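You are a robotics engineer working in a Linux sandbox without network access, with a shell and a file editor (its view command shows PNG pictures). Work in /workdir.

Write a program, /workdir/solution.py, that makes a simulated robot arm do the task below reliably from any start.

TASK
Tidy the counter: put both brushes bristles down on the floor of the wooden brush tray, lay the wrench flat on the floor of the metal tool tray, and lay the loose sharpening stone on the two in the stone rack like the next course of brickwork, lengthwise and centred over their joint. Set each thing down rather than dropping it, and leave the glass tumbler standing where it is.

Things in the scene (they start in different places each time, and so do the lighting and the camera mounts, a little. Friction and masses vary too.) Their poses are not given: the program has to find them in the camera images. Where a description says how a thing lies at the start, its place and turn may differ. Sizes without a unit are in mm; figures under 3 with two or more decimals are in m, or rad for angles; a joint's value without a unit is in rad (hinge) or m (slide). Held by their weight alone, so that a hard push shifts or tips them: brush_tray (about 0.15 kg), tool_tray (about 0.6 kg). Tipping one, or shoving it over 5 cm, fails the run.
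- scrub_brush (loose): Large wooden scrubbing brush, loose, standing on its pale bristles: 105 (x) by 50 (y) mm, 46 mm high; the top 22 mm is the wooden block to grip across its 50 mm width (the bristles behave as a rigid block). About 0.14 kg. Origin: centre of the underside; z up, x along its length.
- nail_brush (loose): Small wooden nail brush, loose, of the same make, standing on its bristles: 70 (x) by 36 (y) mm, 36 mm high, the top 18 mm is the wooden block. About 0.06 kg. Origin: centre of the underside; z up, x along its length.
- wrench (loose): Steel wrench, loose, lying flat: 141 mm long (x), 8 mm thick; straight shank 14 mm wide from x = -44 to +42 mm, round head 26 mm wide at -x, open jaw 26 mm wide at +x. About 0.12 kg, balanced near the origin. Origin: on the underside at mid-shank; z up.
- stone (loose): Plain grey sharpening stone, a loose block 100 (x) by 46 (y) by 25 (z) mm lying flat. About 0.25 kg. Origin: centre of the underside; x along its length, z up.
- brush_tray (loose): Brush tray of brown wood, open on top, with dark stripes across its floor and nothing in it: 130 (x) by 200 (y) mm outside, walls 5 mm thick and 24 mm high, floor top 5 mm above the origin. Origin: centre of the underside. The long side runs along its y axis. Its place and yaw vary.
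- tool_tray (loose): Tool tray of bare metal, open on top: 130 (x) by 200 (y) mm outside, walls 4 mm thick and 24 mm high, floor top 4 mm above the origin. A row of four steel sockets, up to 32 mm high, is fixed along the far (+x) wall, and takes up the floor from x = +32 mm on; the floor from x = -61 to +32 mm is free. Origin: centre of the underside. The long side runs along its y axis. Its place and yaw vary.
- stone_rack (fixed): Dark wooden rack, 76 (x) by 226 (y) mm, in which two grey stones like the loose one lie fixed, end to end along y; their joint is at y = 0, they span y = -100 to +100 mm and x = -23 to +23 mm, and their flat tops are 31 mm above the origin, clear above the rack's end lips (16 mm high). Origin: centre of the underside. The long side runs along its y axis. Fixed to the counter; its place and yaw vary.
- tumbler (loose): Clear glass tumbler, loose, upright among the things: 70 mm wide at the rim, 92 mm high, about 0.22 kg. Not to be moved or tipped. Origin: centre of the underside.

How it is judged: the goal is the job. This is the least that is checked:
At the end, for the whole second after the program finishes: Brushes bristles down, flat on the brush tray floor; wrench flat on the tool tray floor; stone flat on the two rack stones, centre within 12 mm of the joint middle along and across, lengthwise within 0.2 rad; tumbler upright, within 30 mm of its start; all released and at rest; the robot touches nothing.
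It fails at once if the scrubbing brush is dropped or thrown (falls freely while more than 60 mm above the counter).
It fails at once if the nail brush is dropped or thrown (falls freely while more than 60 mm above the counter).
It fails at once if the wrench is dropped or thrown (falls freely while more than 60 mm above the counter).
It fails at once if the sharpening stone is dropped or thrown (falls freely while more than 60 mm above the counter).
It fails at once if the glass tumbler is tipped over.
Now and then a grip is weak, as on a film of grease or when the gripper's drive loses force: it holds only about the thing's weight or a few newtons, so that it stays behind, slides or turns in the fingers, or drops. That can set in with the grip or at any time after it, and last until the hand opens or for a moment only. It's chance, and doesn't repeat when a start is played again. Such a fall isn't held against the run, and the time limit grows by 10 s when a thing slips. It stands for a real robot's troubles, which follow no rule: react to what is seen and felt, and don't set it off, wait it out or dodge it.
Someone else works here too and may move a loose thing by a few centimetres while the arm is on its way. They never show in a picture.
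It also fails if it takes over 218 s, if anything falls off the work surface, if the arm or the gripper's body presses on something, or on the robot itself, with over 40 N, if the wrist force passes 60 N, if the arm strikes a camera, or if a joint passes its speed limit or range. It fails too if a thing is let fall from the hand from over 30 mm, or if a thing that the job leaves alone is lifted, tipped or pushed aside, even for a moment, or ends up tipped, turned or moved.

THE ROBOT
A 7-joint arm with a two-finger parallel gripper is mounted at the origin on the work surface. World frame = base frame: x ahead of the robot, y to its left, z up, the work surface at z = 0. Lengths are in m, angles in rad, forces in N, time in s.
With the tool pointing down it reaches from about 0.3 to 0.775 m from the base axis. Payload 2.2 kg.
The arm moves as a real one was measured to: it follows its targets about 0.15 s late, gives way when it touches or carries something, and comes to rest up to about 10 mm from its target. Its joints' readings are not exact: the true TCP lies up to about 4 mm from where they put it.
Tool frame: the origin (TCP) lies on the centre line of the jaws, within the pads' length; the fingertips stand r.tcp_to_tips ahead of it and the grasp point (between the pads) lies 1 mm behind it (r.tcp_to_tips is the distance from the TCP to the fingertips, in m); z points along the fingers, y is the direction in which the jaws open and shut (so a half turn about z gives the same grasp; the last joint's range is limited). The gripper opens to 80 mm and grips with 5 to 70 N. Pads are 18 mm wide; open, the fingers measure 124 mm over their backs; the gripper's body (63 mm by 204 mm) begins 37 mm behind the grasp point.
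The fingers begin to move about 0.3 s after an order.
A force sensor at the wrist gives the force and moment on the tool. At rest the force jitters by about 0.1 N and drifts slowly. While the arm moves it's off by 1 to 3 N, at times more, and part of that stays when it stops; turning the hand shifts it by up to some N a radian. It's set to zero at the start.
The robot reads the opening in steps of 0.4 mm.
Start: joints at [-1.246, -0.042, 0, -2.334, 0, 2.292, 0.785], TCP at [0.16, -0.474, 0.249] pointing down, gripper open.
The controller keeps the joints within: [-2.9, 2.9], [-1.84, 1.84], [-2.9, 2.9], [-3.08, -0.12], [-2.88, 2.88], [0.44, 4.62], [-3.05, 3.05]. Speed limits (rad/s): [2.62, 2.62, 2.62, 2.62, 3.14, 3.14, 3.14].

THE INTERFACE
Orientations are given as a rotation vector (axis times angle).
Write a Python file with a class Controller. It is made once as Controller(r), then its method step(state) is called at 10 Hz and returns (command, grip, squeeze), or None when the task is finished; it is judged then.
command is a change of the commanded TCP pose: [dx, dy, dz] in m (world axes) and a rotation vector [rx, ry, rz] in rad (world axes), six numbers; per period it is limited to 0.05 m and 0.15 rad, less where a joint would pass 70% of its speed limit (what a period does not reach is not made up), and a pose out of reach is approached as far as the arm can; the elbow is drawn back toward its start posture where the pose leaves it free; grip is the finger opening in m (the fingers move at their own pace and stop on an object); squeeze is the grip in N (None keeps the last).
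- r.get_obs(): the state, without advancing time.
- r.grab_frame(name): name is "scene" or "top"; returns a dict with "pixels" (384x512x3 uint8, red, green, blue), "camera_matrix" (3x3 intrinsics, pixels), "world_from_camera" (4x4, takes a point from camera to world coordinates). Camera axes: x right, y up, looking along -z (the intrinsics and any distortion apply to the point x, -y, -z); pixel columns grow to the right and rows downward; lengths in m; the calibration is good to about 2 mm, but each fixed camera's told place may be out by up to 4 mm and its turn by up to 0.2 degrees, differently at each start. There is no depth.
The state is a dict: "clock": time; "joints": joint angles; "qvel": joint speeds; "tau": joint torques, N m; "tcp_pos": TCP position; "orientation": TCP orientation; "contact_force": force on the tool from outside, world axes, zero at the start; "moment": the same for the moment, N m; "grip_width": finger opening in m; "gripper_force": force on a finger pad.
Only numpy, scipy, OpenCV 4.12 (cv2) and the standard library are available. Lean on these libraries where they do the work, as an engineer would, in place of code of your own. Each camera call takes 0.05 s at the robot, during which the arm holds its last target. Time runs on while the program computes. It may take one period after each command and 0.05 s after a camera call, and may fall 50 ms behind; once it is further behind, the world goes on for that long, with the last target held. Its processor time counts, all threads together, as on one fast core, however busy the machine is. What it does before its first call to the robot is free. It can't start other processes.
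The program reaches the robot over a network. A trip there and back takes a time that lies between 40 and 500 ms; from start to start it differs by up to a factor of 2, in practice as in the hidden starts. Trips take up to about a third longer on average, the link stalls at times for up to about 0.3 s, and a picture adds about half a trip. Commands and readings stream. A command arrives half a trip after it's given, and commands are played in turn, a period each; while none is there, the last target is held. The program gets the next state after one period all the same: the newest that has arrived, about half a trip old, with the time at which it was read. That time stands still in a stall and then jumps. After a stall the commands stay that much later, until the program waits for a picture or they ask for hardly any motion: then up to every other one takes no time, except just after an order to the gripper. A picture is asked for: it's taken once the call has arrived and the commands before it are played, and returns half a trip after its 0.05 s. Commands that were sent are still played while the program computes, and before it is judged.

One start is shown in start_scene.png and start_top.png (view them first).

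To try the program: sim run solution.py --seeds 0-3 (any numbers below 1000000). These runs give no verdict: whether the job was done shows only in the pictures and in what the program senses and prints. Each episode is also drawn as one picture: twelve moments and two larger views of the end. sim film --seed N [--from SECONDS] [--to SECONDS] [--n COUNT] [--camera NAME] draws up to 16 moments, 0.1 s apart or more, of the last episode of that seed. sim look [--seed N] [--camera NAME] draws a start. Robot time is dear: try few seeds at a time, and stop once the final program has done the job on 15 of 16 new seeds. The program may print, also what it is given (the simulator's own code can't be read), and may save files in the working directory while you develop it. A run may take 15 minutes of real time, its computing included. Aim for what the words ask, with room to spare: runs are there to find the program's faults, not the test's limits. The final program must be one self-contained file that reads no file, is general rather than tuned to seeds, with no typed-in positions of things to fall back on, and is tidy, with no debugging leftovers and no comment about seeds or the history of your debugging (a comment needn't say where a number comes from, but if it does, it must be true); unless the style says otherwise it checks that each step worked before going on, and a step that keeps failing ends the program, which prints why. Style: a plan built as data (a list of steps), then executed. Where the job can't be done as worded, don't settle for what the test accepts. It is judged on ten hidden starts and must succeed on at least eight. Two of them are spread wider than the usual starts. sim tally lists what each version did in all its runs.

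View /workdir/start_scene.png

View /workdir/start_top.png

```bash
cd /workdir; ls -la; sim --help; sim run --help; sim look --help; sim film --help; nproc; python3 --version
```

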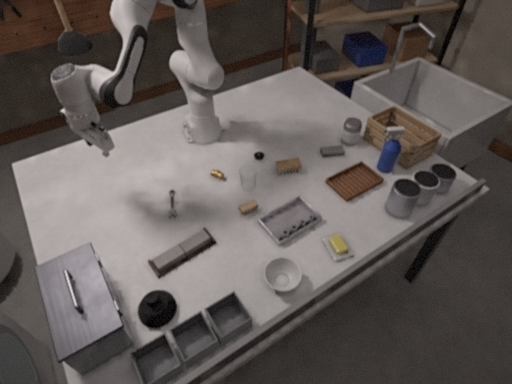

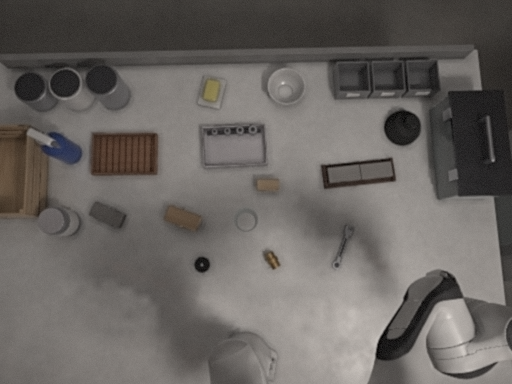

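```text
total 520
drwxr-xr-x  3 agent agent   4096 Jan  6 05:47 .
drwxr-xr-x 23 root  root    4096 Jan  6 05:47 ..
drwxr-xr-x  2 agent agent   4096 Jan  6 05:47 pics
-rw-r--r--  1 agent agent 268311 Jan  1  1970 start_scene.png
-rw-r--r--  1 agent agent 248147 Jan  1  1970 start_top.png
usage: sim [-h] {run,look,film,tally} ...

positional arguments:
  {run,look,film,tally}

options:
  -h, --help            show this help message and exit
usage: sim run [-h] [--seeds SEEDS] [--film] program

positional arguments:
  program

options:
  -h, --help     show this help message and exit
  --seeds SEEDS
  --film
usage: sim look [-h] [--seed SEED] [--camera CAMERA]

options:
  -h, --help       show this help message and exit
  --seed SEED
  --camera CAMERA
usage: sim film [-h] [--seed SEED] [--from START] [--to STOP] [--n N]
                [--camera CAMERA]

options:
  -h, --help       show this help message and exit
  --seed SEED
  --from START
  --to STOP
  --n N
  --camera CAMERA
4
Python 3.13.15
```

```bash
cd /workdir; for s in 0 1; do sim look --seed $s; done; sim look --seed 2 --camera top; ls -la pics; sim tally; python3 -c "import matplotlib" ; pip list 2>/dev/null
```

```text
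picture: /workdir/pics/look_1.png
picture: /workdir/pics/look_2.png
picture: /workdir/pics/look_3.png
total 772
drwxr-xr-x 2 agent agent   4096 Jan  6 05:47 .
drwxr-xr-x 3 agent agent   4096 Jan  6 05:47 ..
-rw-r--r-- 1 agent agent 265377 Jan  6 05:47 look_1.png
-rw-r--r-- 1 agent agent 263969 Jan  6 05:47 look_2.png
-rw-r--r-- 1 agent agent 247732 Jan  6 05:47 look_3.png
no runs yet
Traceback (most recent call last):
  File "<string>", line 1, in <module>
    import matplotlib
ModuleNotFoundError: No module named 'matplotlib'
```

```bash
cd /workdir; mkdir -p looks; cp pics/look_3.png looks/top_2.png; cp pics/look_1.png looks/scene_0.png; cp pics/look_2.png looks/scene_1.png
for s in 0 1 3 4 5 6 7 8 9 10 11; do f=$(sim look --seed $s --camera top | cut -d' ' -f2); cp $f looks/top_$s.png; done
for s in 2 3 4 5 6 7 8 9 10 11; do f=$(sim look --seed $s --camera scene | cut -d' ' -f2); cp $f looks/scene_$s.png; done
python3 -c "
import cv2,numpy as np
for c in ['top','scene']:
    im=[cv2.imread(f'looks/{c}_{s}.png') for s in range(12)]
    print(im[0].shape)
    cv2.imwrite(f'm_{c}.png',np.vstack([np.hstack(im[i*3:i*3+3]) for i in range(4)]))
"
```

View /workdir/m_top.png

View /workdir/m_scene.png

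```text
(384, 512, 3)
(384, 512, 3)
```

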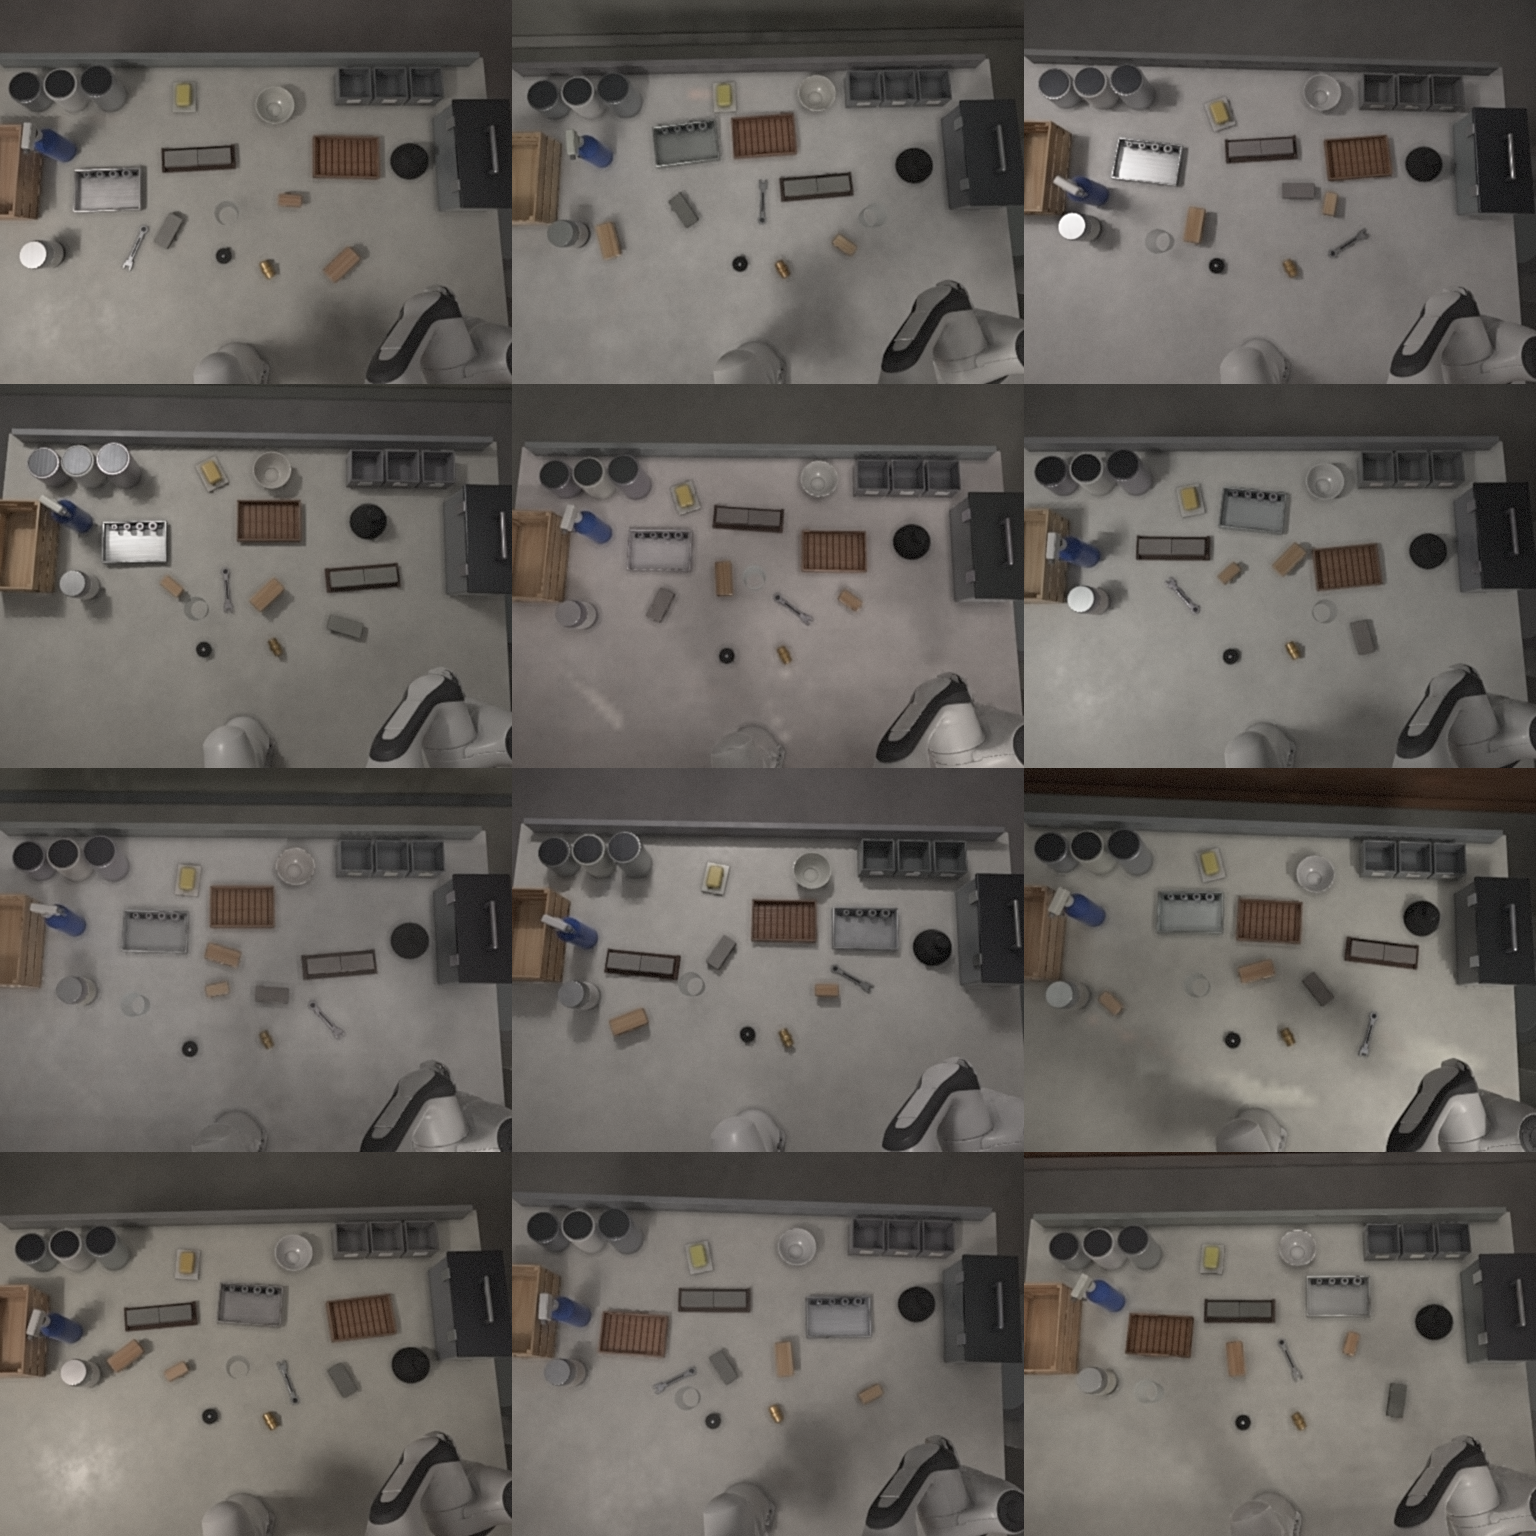

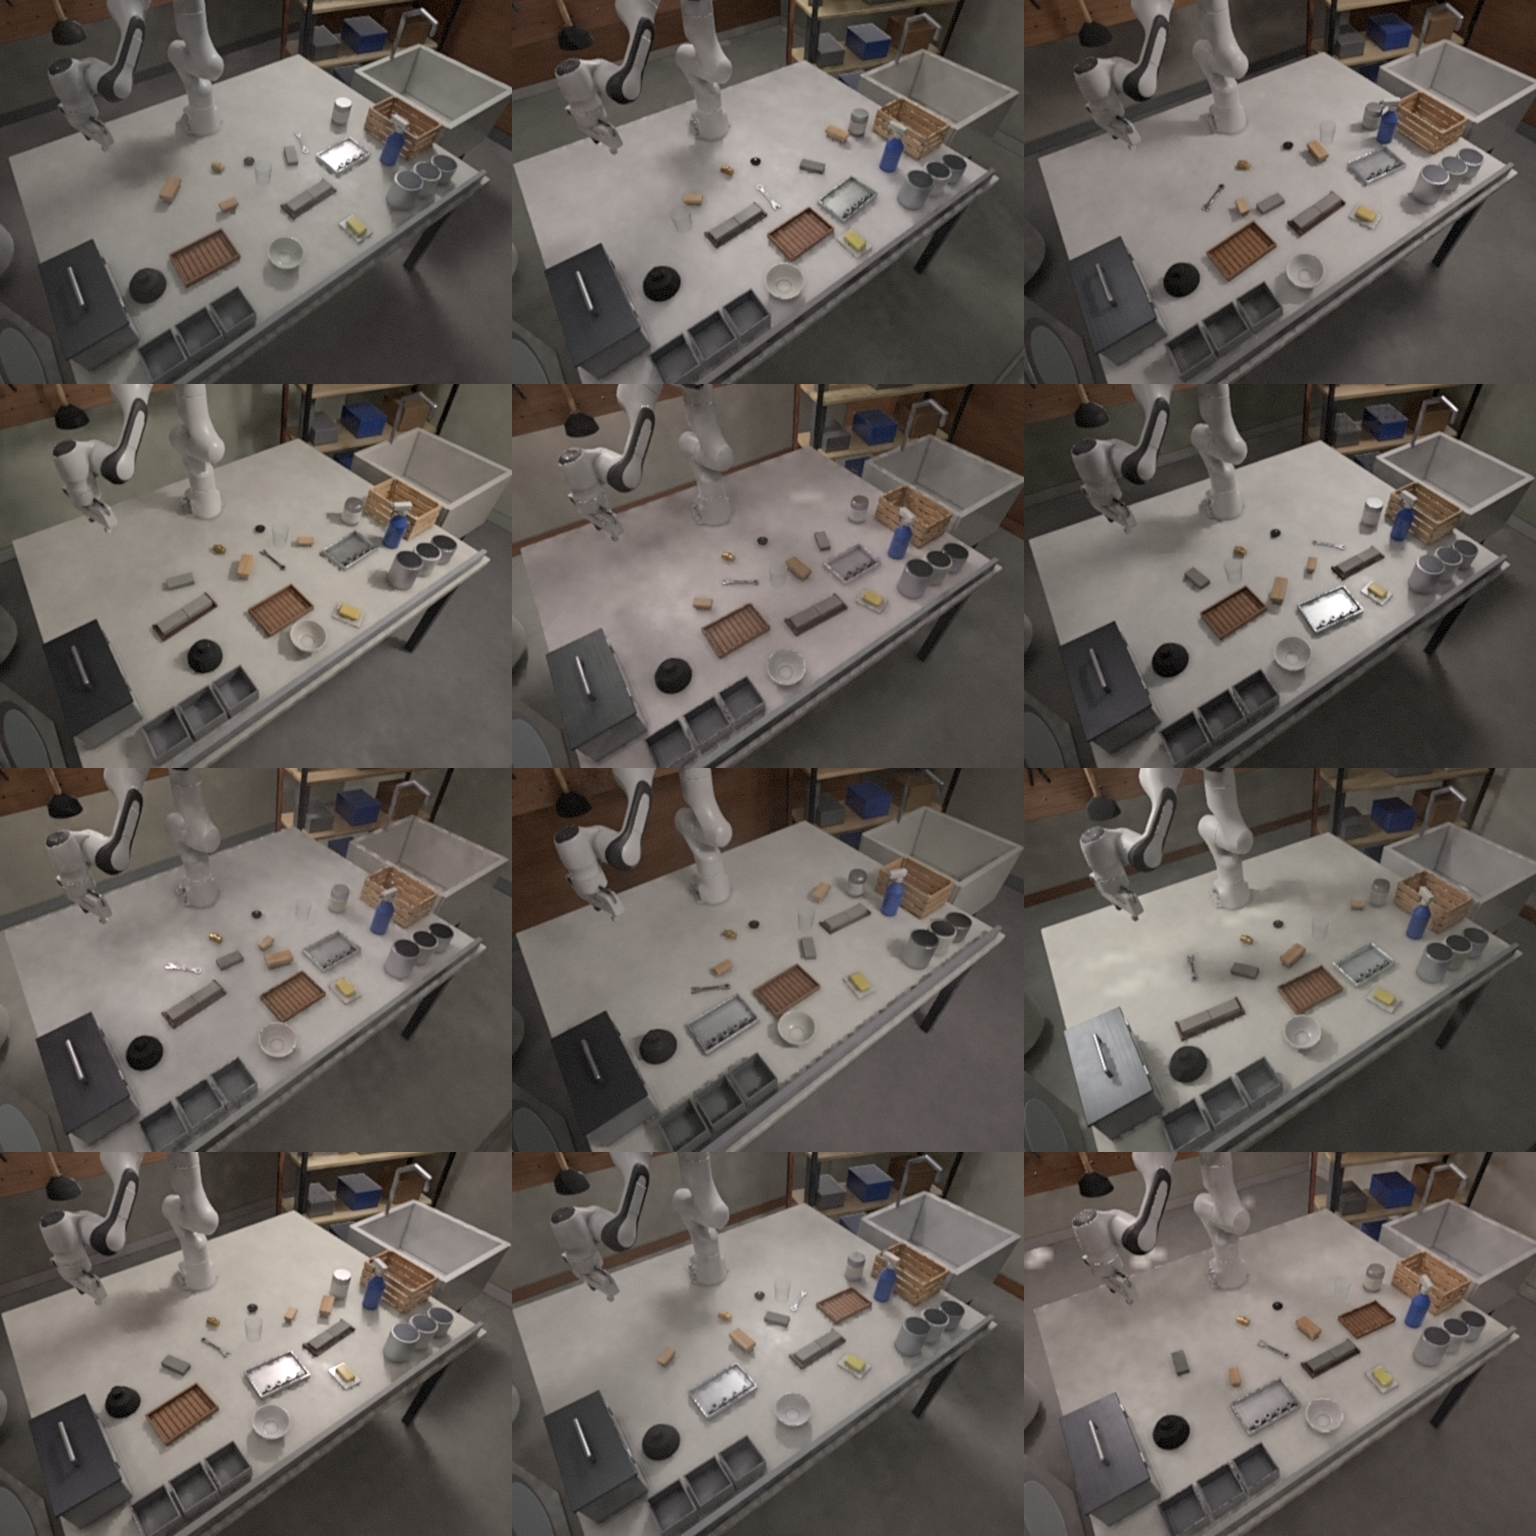

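```bash
cd /workdir; mkdir -p data dev; cat > dev/cap.py <<'E'
import numpy as np, pickle, time, os
class Controller:
    def __init__(s,r):
        s.r=r
    def step(s,st):
        r=s.r
        fr={n:[r.grab_frame(n) for _ in range(2)] for n in ('top','scene')}
        k=len(os.listdir('/workdir/data'))
        pickle.dump(fr,open(f'/workdir/data/cap_{k:03d}.pkl','wb'))
        print(k,st, r.tcp_to_tips, r.get_obs()['clock'])
        for n in fr: print({a:b for a,b in fr[n][0].items() if a!='pixels'})
        return None
E
time sim run dev/cap.py --seeds 0-1; ls data pics
```

```text
seed 0: ran (3.7 s)
  peaks (forces smoothed over 0.04 s; joint_speed as a share of its limit): {'wrist_N': 0.06, 'joint_speed': 0.0}
  printed:
    1 {'clock': 0.0, 'joints': array([-1.24610918e+00, -4.26357020e-02,  1.17149963e-04, -2.33731674e+00,
            2.36011478e-08,  2.29222161e+00,  7.85416868e-01]), 'qvel': array([-3.30390984e-03, -6.94381129e-04, -2.80440138e-03,  5.49144252e-04,
            2.00779994e-03,  5.47764032e-03, -2.09528338e-05]), 'tau': array([-3.61448838e-03, -2.69917313e+01, -3.90664122e-02,  2.13560216e+01,
            4.73096538e-01,  2.46258206e+00,  4.05295875e-02]), 'tcp_pos': array([ 0.15917313, -0.47270424,  0.24830231]), 'orientation': array([-2.55021256,  1.83221768,  0.00314063]), 'contact_force': array([0., 0., 0.]), 'moment': array([-0.00160423, -0.00103768, -0.00241302]), 'gripper_force': 0.0, 'grip_width': 0.080514} 0.008 2.2083
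    {'camera_matrix': array([[382.72677031,   0.        , 250.39479025],
           [  0.        , 382.72677031, 196.32019866],
           [  0.        ,   0.        ,   1.        ]]), 'world_from_camera': array([[-0.00590232,  0.98997824, -0.14109659,  0.33644754],
           [-0.99998053, -0.00555729,  0.00283925, -0.03789327],
           [ 0.00202668,  0.1411106 ,  0.98999176,  1.16513149],
           [ 0.        ,  0.        ,  0.        ,  1.        ]])}
    {'camera_matrix': array([[344.15038477,   0.        , 258.5132316 ],
           [  0.        , 344.15038477, 190.1437981 ],
           [  0.        ,   0.        ,   1.        ]]), 'world_from_camera': array([[ 0.56757017, -0.61953445,  0.54225563,  1.20663194],
           [ 0.82332165,  0.4251956 , -0.37596564, -0.52532516],
           [ 0.00235896,  0.65983768,  0.75140446,  1.02851145],
           [ 0.        ,  0.        ,  0.        ,  1.        ]])}
seed 1: ran (3.76 s)
  peaks (forces smoothed over 0.04 s; joint_speed as a share of its limit): {'wrist_N': 0.06, 'joint_speed': 0.0}
  printed:
    0 {'clock': 0.0, 'joints': array([-1.24609832e+00, -4.26257518e-02,  1.02008452e-04, -2.33732755e+00,
            3.09066354e-06,  2.29225033e+00,  7.85395408e-01]), 'qvel': array([-0.00283142,  0.00050557,  0.00336011,  0.00334435,  0.00241339,
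            0.00302506,  0.00090474]), 'tau': array([-3.08099139e-03, -2.69877616e+01, -3.71580210e-02,  2.13607471e+01,
            4.76632718e-01,  2.46410672e+00,  4.04674323e-02]), 'tcp_pos': array([ 0.15917173, -0.47270562,  0.24829521]), 'orientation': array([-2.55022827,  1.83219965,  0.00312775]), 'contact_force': array([0., 0., 0.]), 'moment': array([ 0.00238119, -0.00544806,  0.00161186]), 'gripper_force': 0.0, 'grip_width': 0.080514} 0.008 2.2833
    {'camera_matrix': array([[382.72677031,   0.        , 250.39479025],
           [  0.        , 382.72677031, 196.32019866],
           [  0.        ,   0.        ,   1.        ]]), 'world_from_camera': array([[-2.00422775e-02,  9.88518314e-01, -1.49765987e-01,
             3.21415069e-01],
           [-9.99796116e-01, -2.01840995e-02,  5.73155451e-04,
            -2.80756895e-02],
           [-2.45631692e-03,  1.49746940e-01,  9.88721306e-01,
             1.18777888e+00],
           [ 0.00000000e+00,  0.00000000e+00,  0.00000000e+00,
             1.00000000e+00]])}
    {'camera_matrix': array([[344.15038477,   0.        , 258.5132316 ],
           [  0.        , 344.15038477, 190.1437981 ],
           [  0.        ,   0.        ,   1.        ]]), 'world_from_camera': array([[ 0.58622305, -0.596504  ,  0.54820207,  1.20856013],
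           [ 0.81012257,  0.42607673, -0.40269101, -0.54732312],
           [ 0.00663066,  0.68017762,  0.73301735,  0.9920523 ],
           [ 0.        ,  0.        ,  0.        ,  1.        ]])}
2 run
data:
cap_000.pkl
cap_001.pkl

pics:
look_1.png
look_10.png
look_11.png
look_12.png
look_13.png
look_14.png
look_15.png
look_16.png
look_17.png
look_18.png
look_19.png
look_2.png
look_20.png
look_21.png
look_22.png
look_23.png
look_24.png
look_3.png
look_4.png
look_5.png
look_6.png
look_7.png
look_8.png
look_9.png

real	0m4.104s
user	0m0.028s
sys	0m0.009s
```

```bash
cd /workdir; mv data/cap_001.pkl data/s0.pkl; mv data/cap_000.pkl data/s1.pkl; cat > dev/cap.py <<'E'
import numpy as np, pickle, time, os
class Controller:
    def __init__(s,r):
        s.r=r
    def step(s,st):
        r=s.r
        fr={n:[r.grab_frame(n) for _ in range(k)] for n,k in (('top',2),('scene',1))}
        k=int(fr['top'][0]['pixels'].sum())
        pickle.dump(fr,open(f'/workdir/data/cap_{k}.pkl','wb'))
        print('ID',k, r.get_obs()['clock'])
        return None
E
sim run dev/cap.py --seeds 2-23 > cap.log; python3 - <<'E'
import re,os
t=open('/workdir/cap.log').read()
for s,k,c in re.findall(r'seed (\d+):.*?ID (\d+) ([\d.]+)',t,re.S):
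    os.rename(f'/workdir/data/cap_{k}.pkl',f'/workdir/data/s{s}.pkl'); print(s,c,end='; ')
E
cat > dev/rect.py <<'E'
import pickle,cv2,numpy as np
def rect(f,z=0,res=0.002,x0=0.15,x1=0.85,y0=-0.6,y1=0.6,img=None):
    X,Y=np.meshgrid(np.arange(x1,x0,-res),np.arange(y1,y0,-res),indexing='ij')
    P=np.stack([X,Y,X*0+z],-1); T=f['world_from_camera'];K=f['camera_matrix']
    c=(P-T[:3,3])@T[:3,:3]
    u=K[0,0]*c[...,0]/-c[...,2]+K[0,2]; v=K[1,1]*c[...,1]/c[...,2]+K[1,2]
    return cv2.remap(f['pixels'][...,::-1] if img is None else img,u.astype('f4'),v.astype('f4'),cv2.INTER_CUBIC)
if __name__=='__main__':
    for b in range(2):
        im=[rect(pickle.load(open(f'data/s{s}.pkl','rb'))['top'][0]) for s in range(12*b,12*b+12)]
        cv2.imwrite(f'r{b}.png',np.vstack([np.hstack(im[i*3:i*3+3]) for i in range(4)]))
    d=pickle.load(open(f'data/s5.pkl','rb'))
    cv2.imwrite('z.png',np.vstack([rect(d[c][0],res=0.0007,x0=.25,x1=.75,y0=-.5,y1=.55) for c in('top','scene')]))
    print(np.std(d['top'][0]['pixels'].astype(float)-d['top'][1]['pixels'],axis=(0,1)))
E
python3 dev/rect.py
```

View /workdir/r1.png

View /workdir/z.png

```text
2 2.2167; 3 1.875; 4 2.2167; 5 1.7833; 6 2.1417; 7 1.8583; 8 1.9417; 9 1.575; 10 1.9167; 11 1.4667; 12 1.9; 13 1.3917; 14 1.7; 15 1.6417; 16 1.6167; 17 2.1083; 18 1.9333; 19 2.2833; 20 1.55; 21 2.0083; 22 2.1667; 23 1.3; [3.192398   3.19607921 3.19025832]
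```

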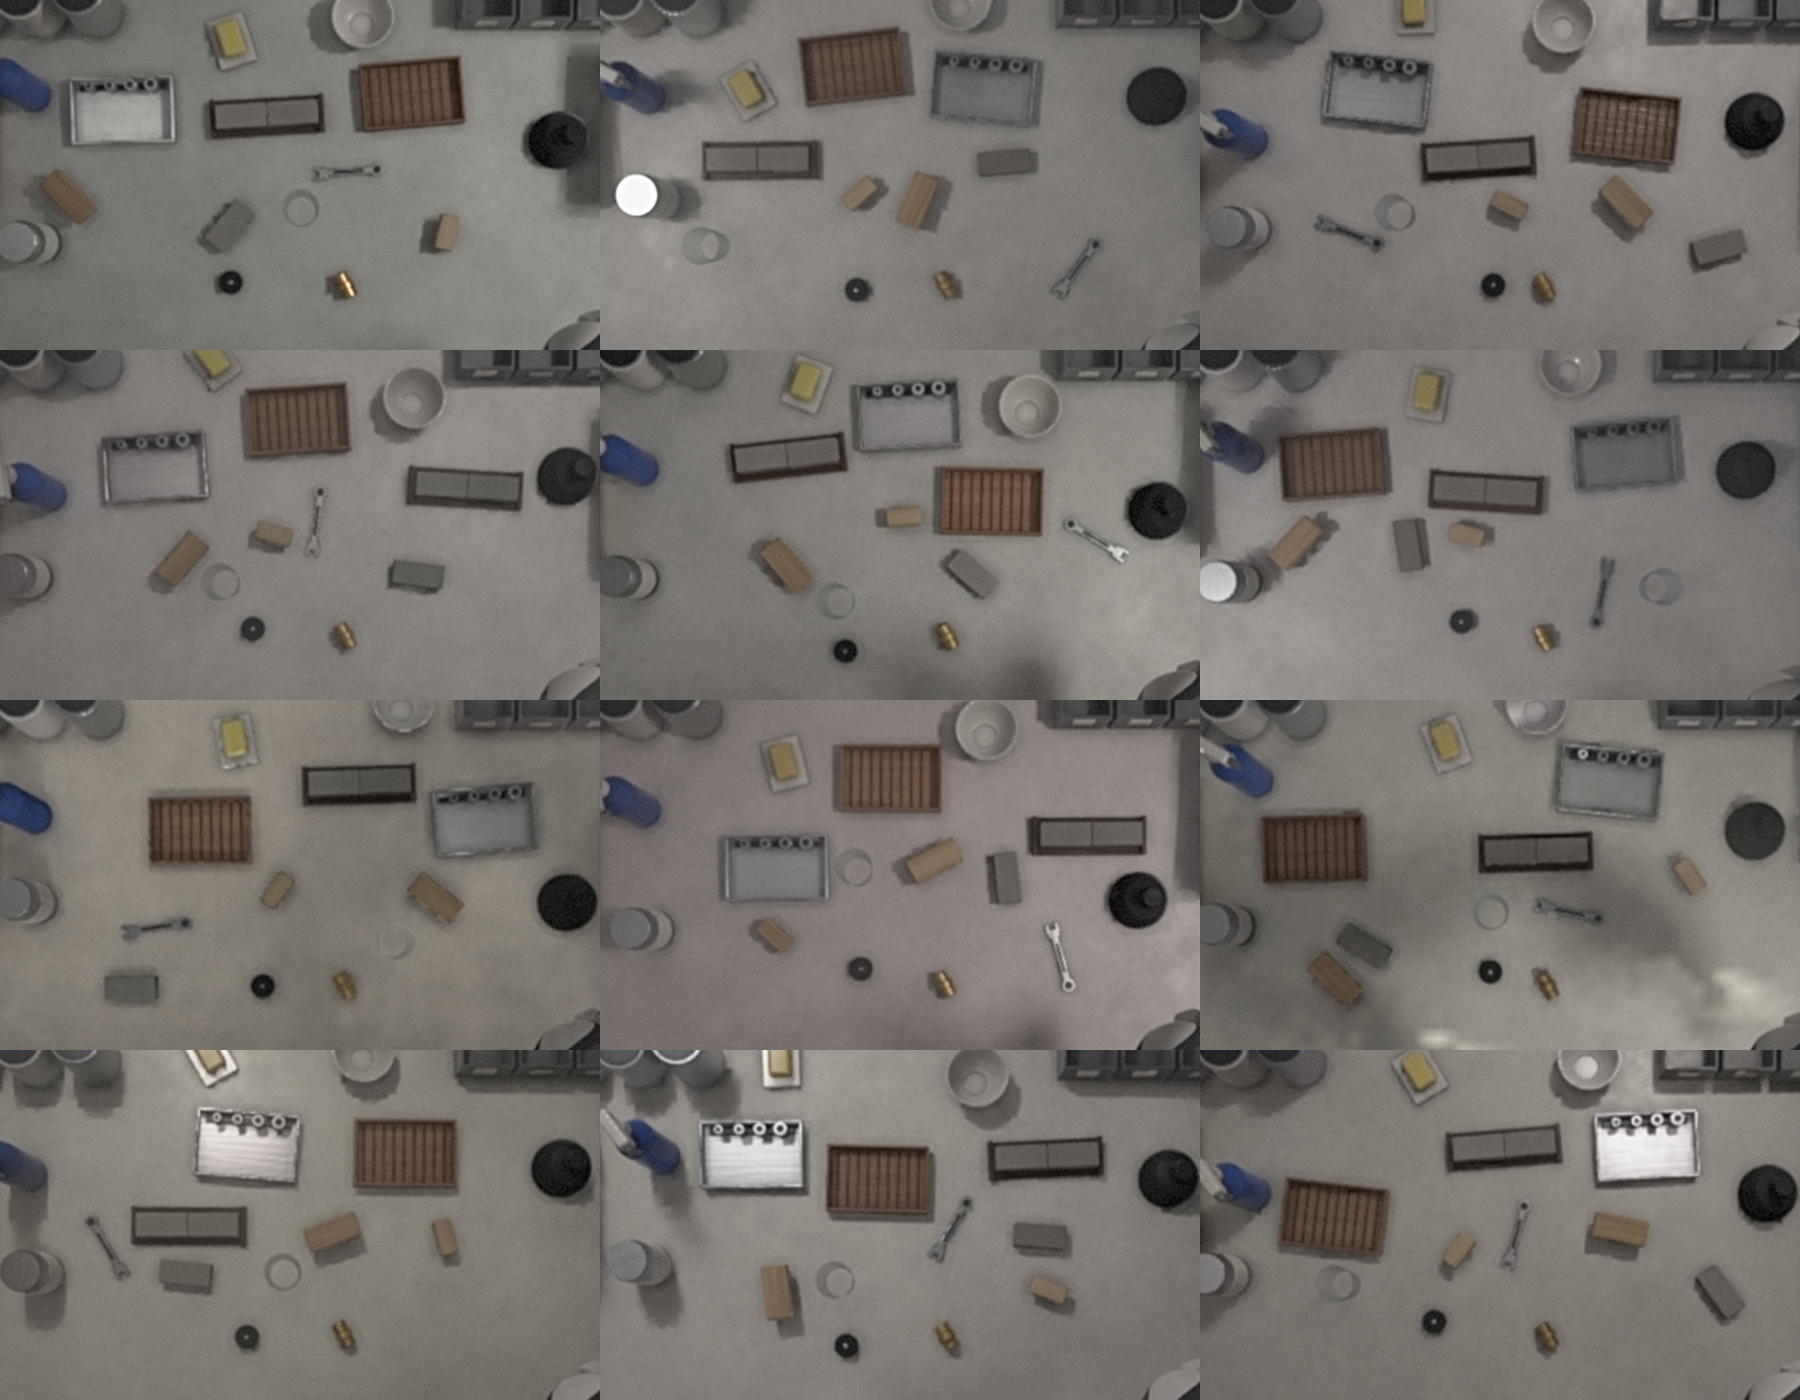

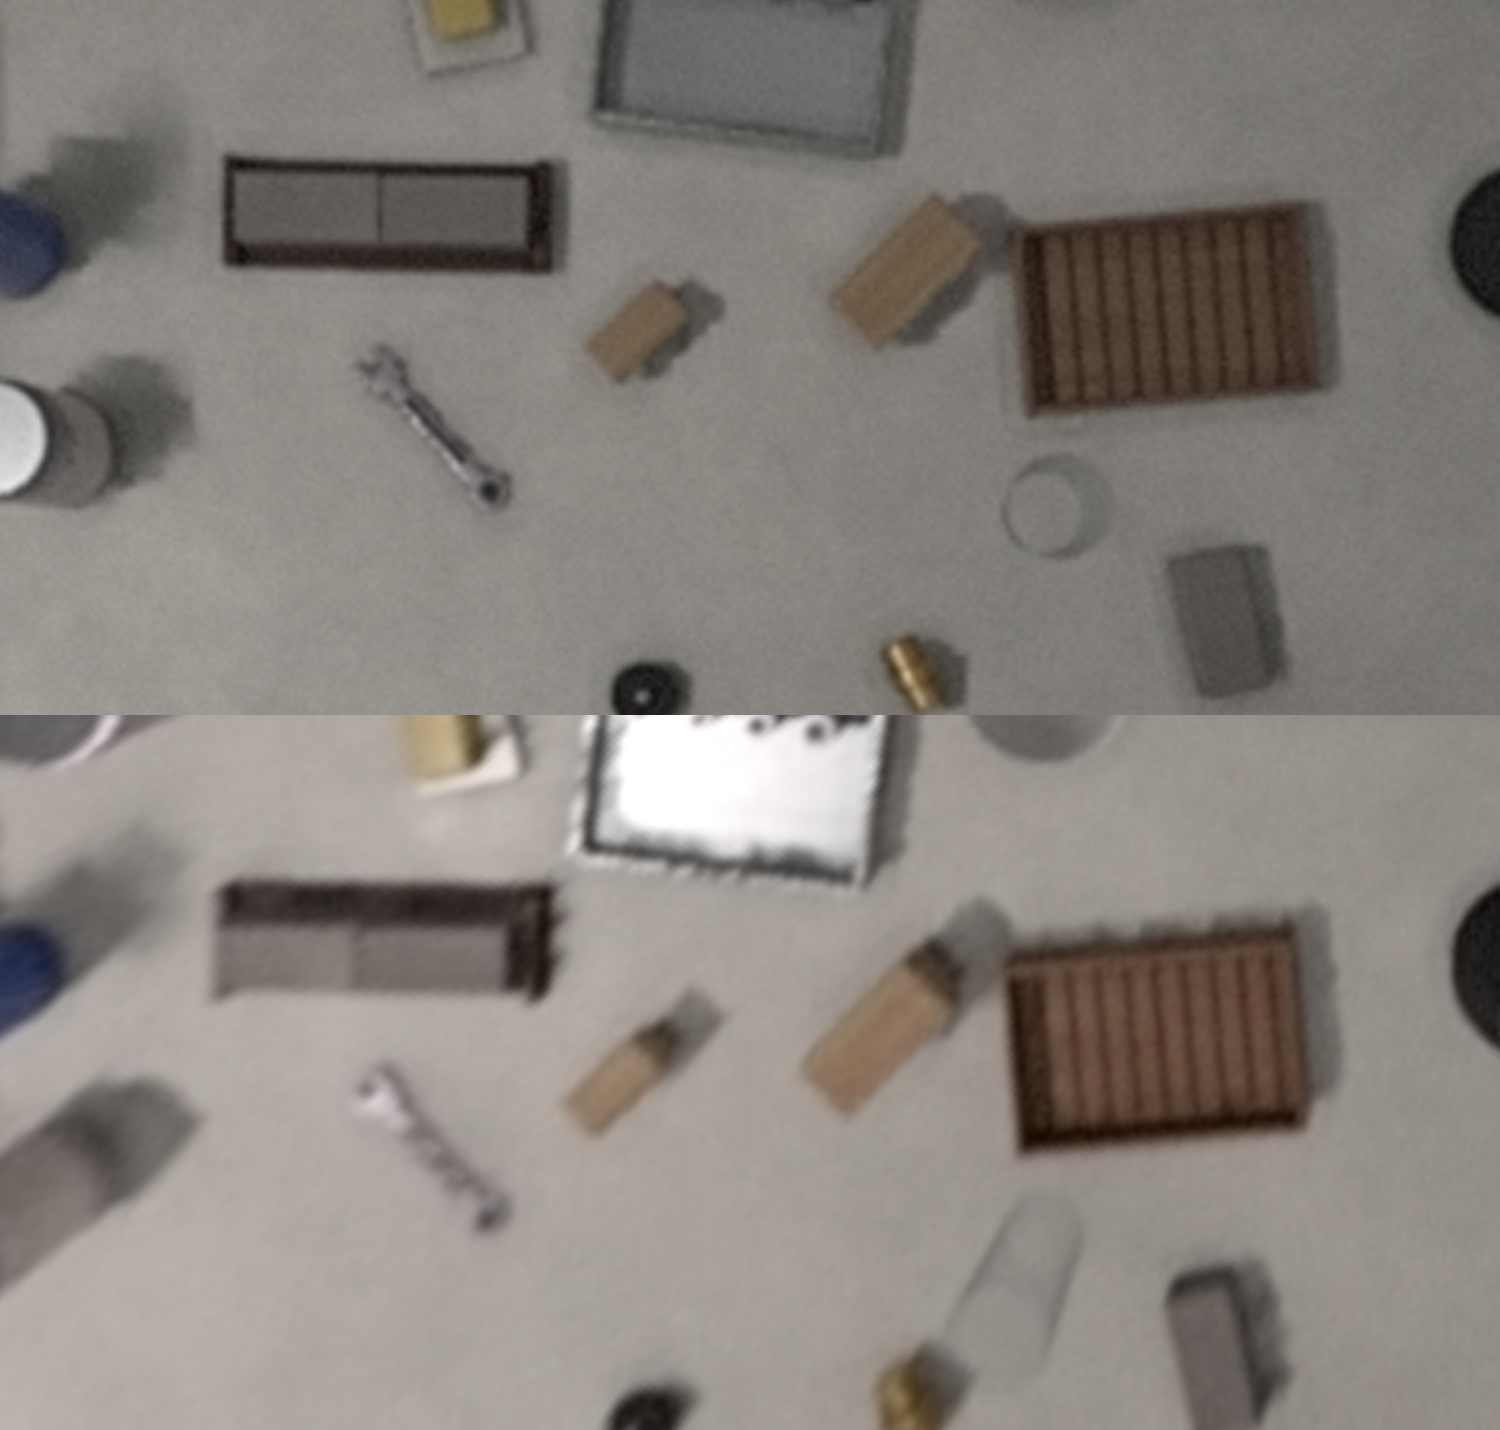

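```bash
cd /workdir; python3 - <<'E'
import pickle,cv2,numpy as np
d=pickle.load(open('data/s3.pkl','rb'))
a=cv2.resize(d['top'][0]['pixels'][40:290,0:450,::-1],None,fx=4,fy=4,interpolation=cv2.INTER_CUBIC)
b=cv2.resize(d['scene'][0]['pixels'][80:320,30:480,::-1],None,fx=4,fy=4,interpolation=cv2.INTER_CUBIC)
cv2.imwrite('z.png',np.clip(np.vstack([a,b])*1.4,0,255).astype('u1'))
E
```

View /workdir/z.png

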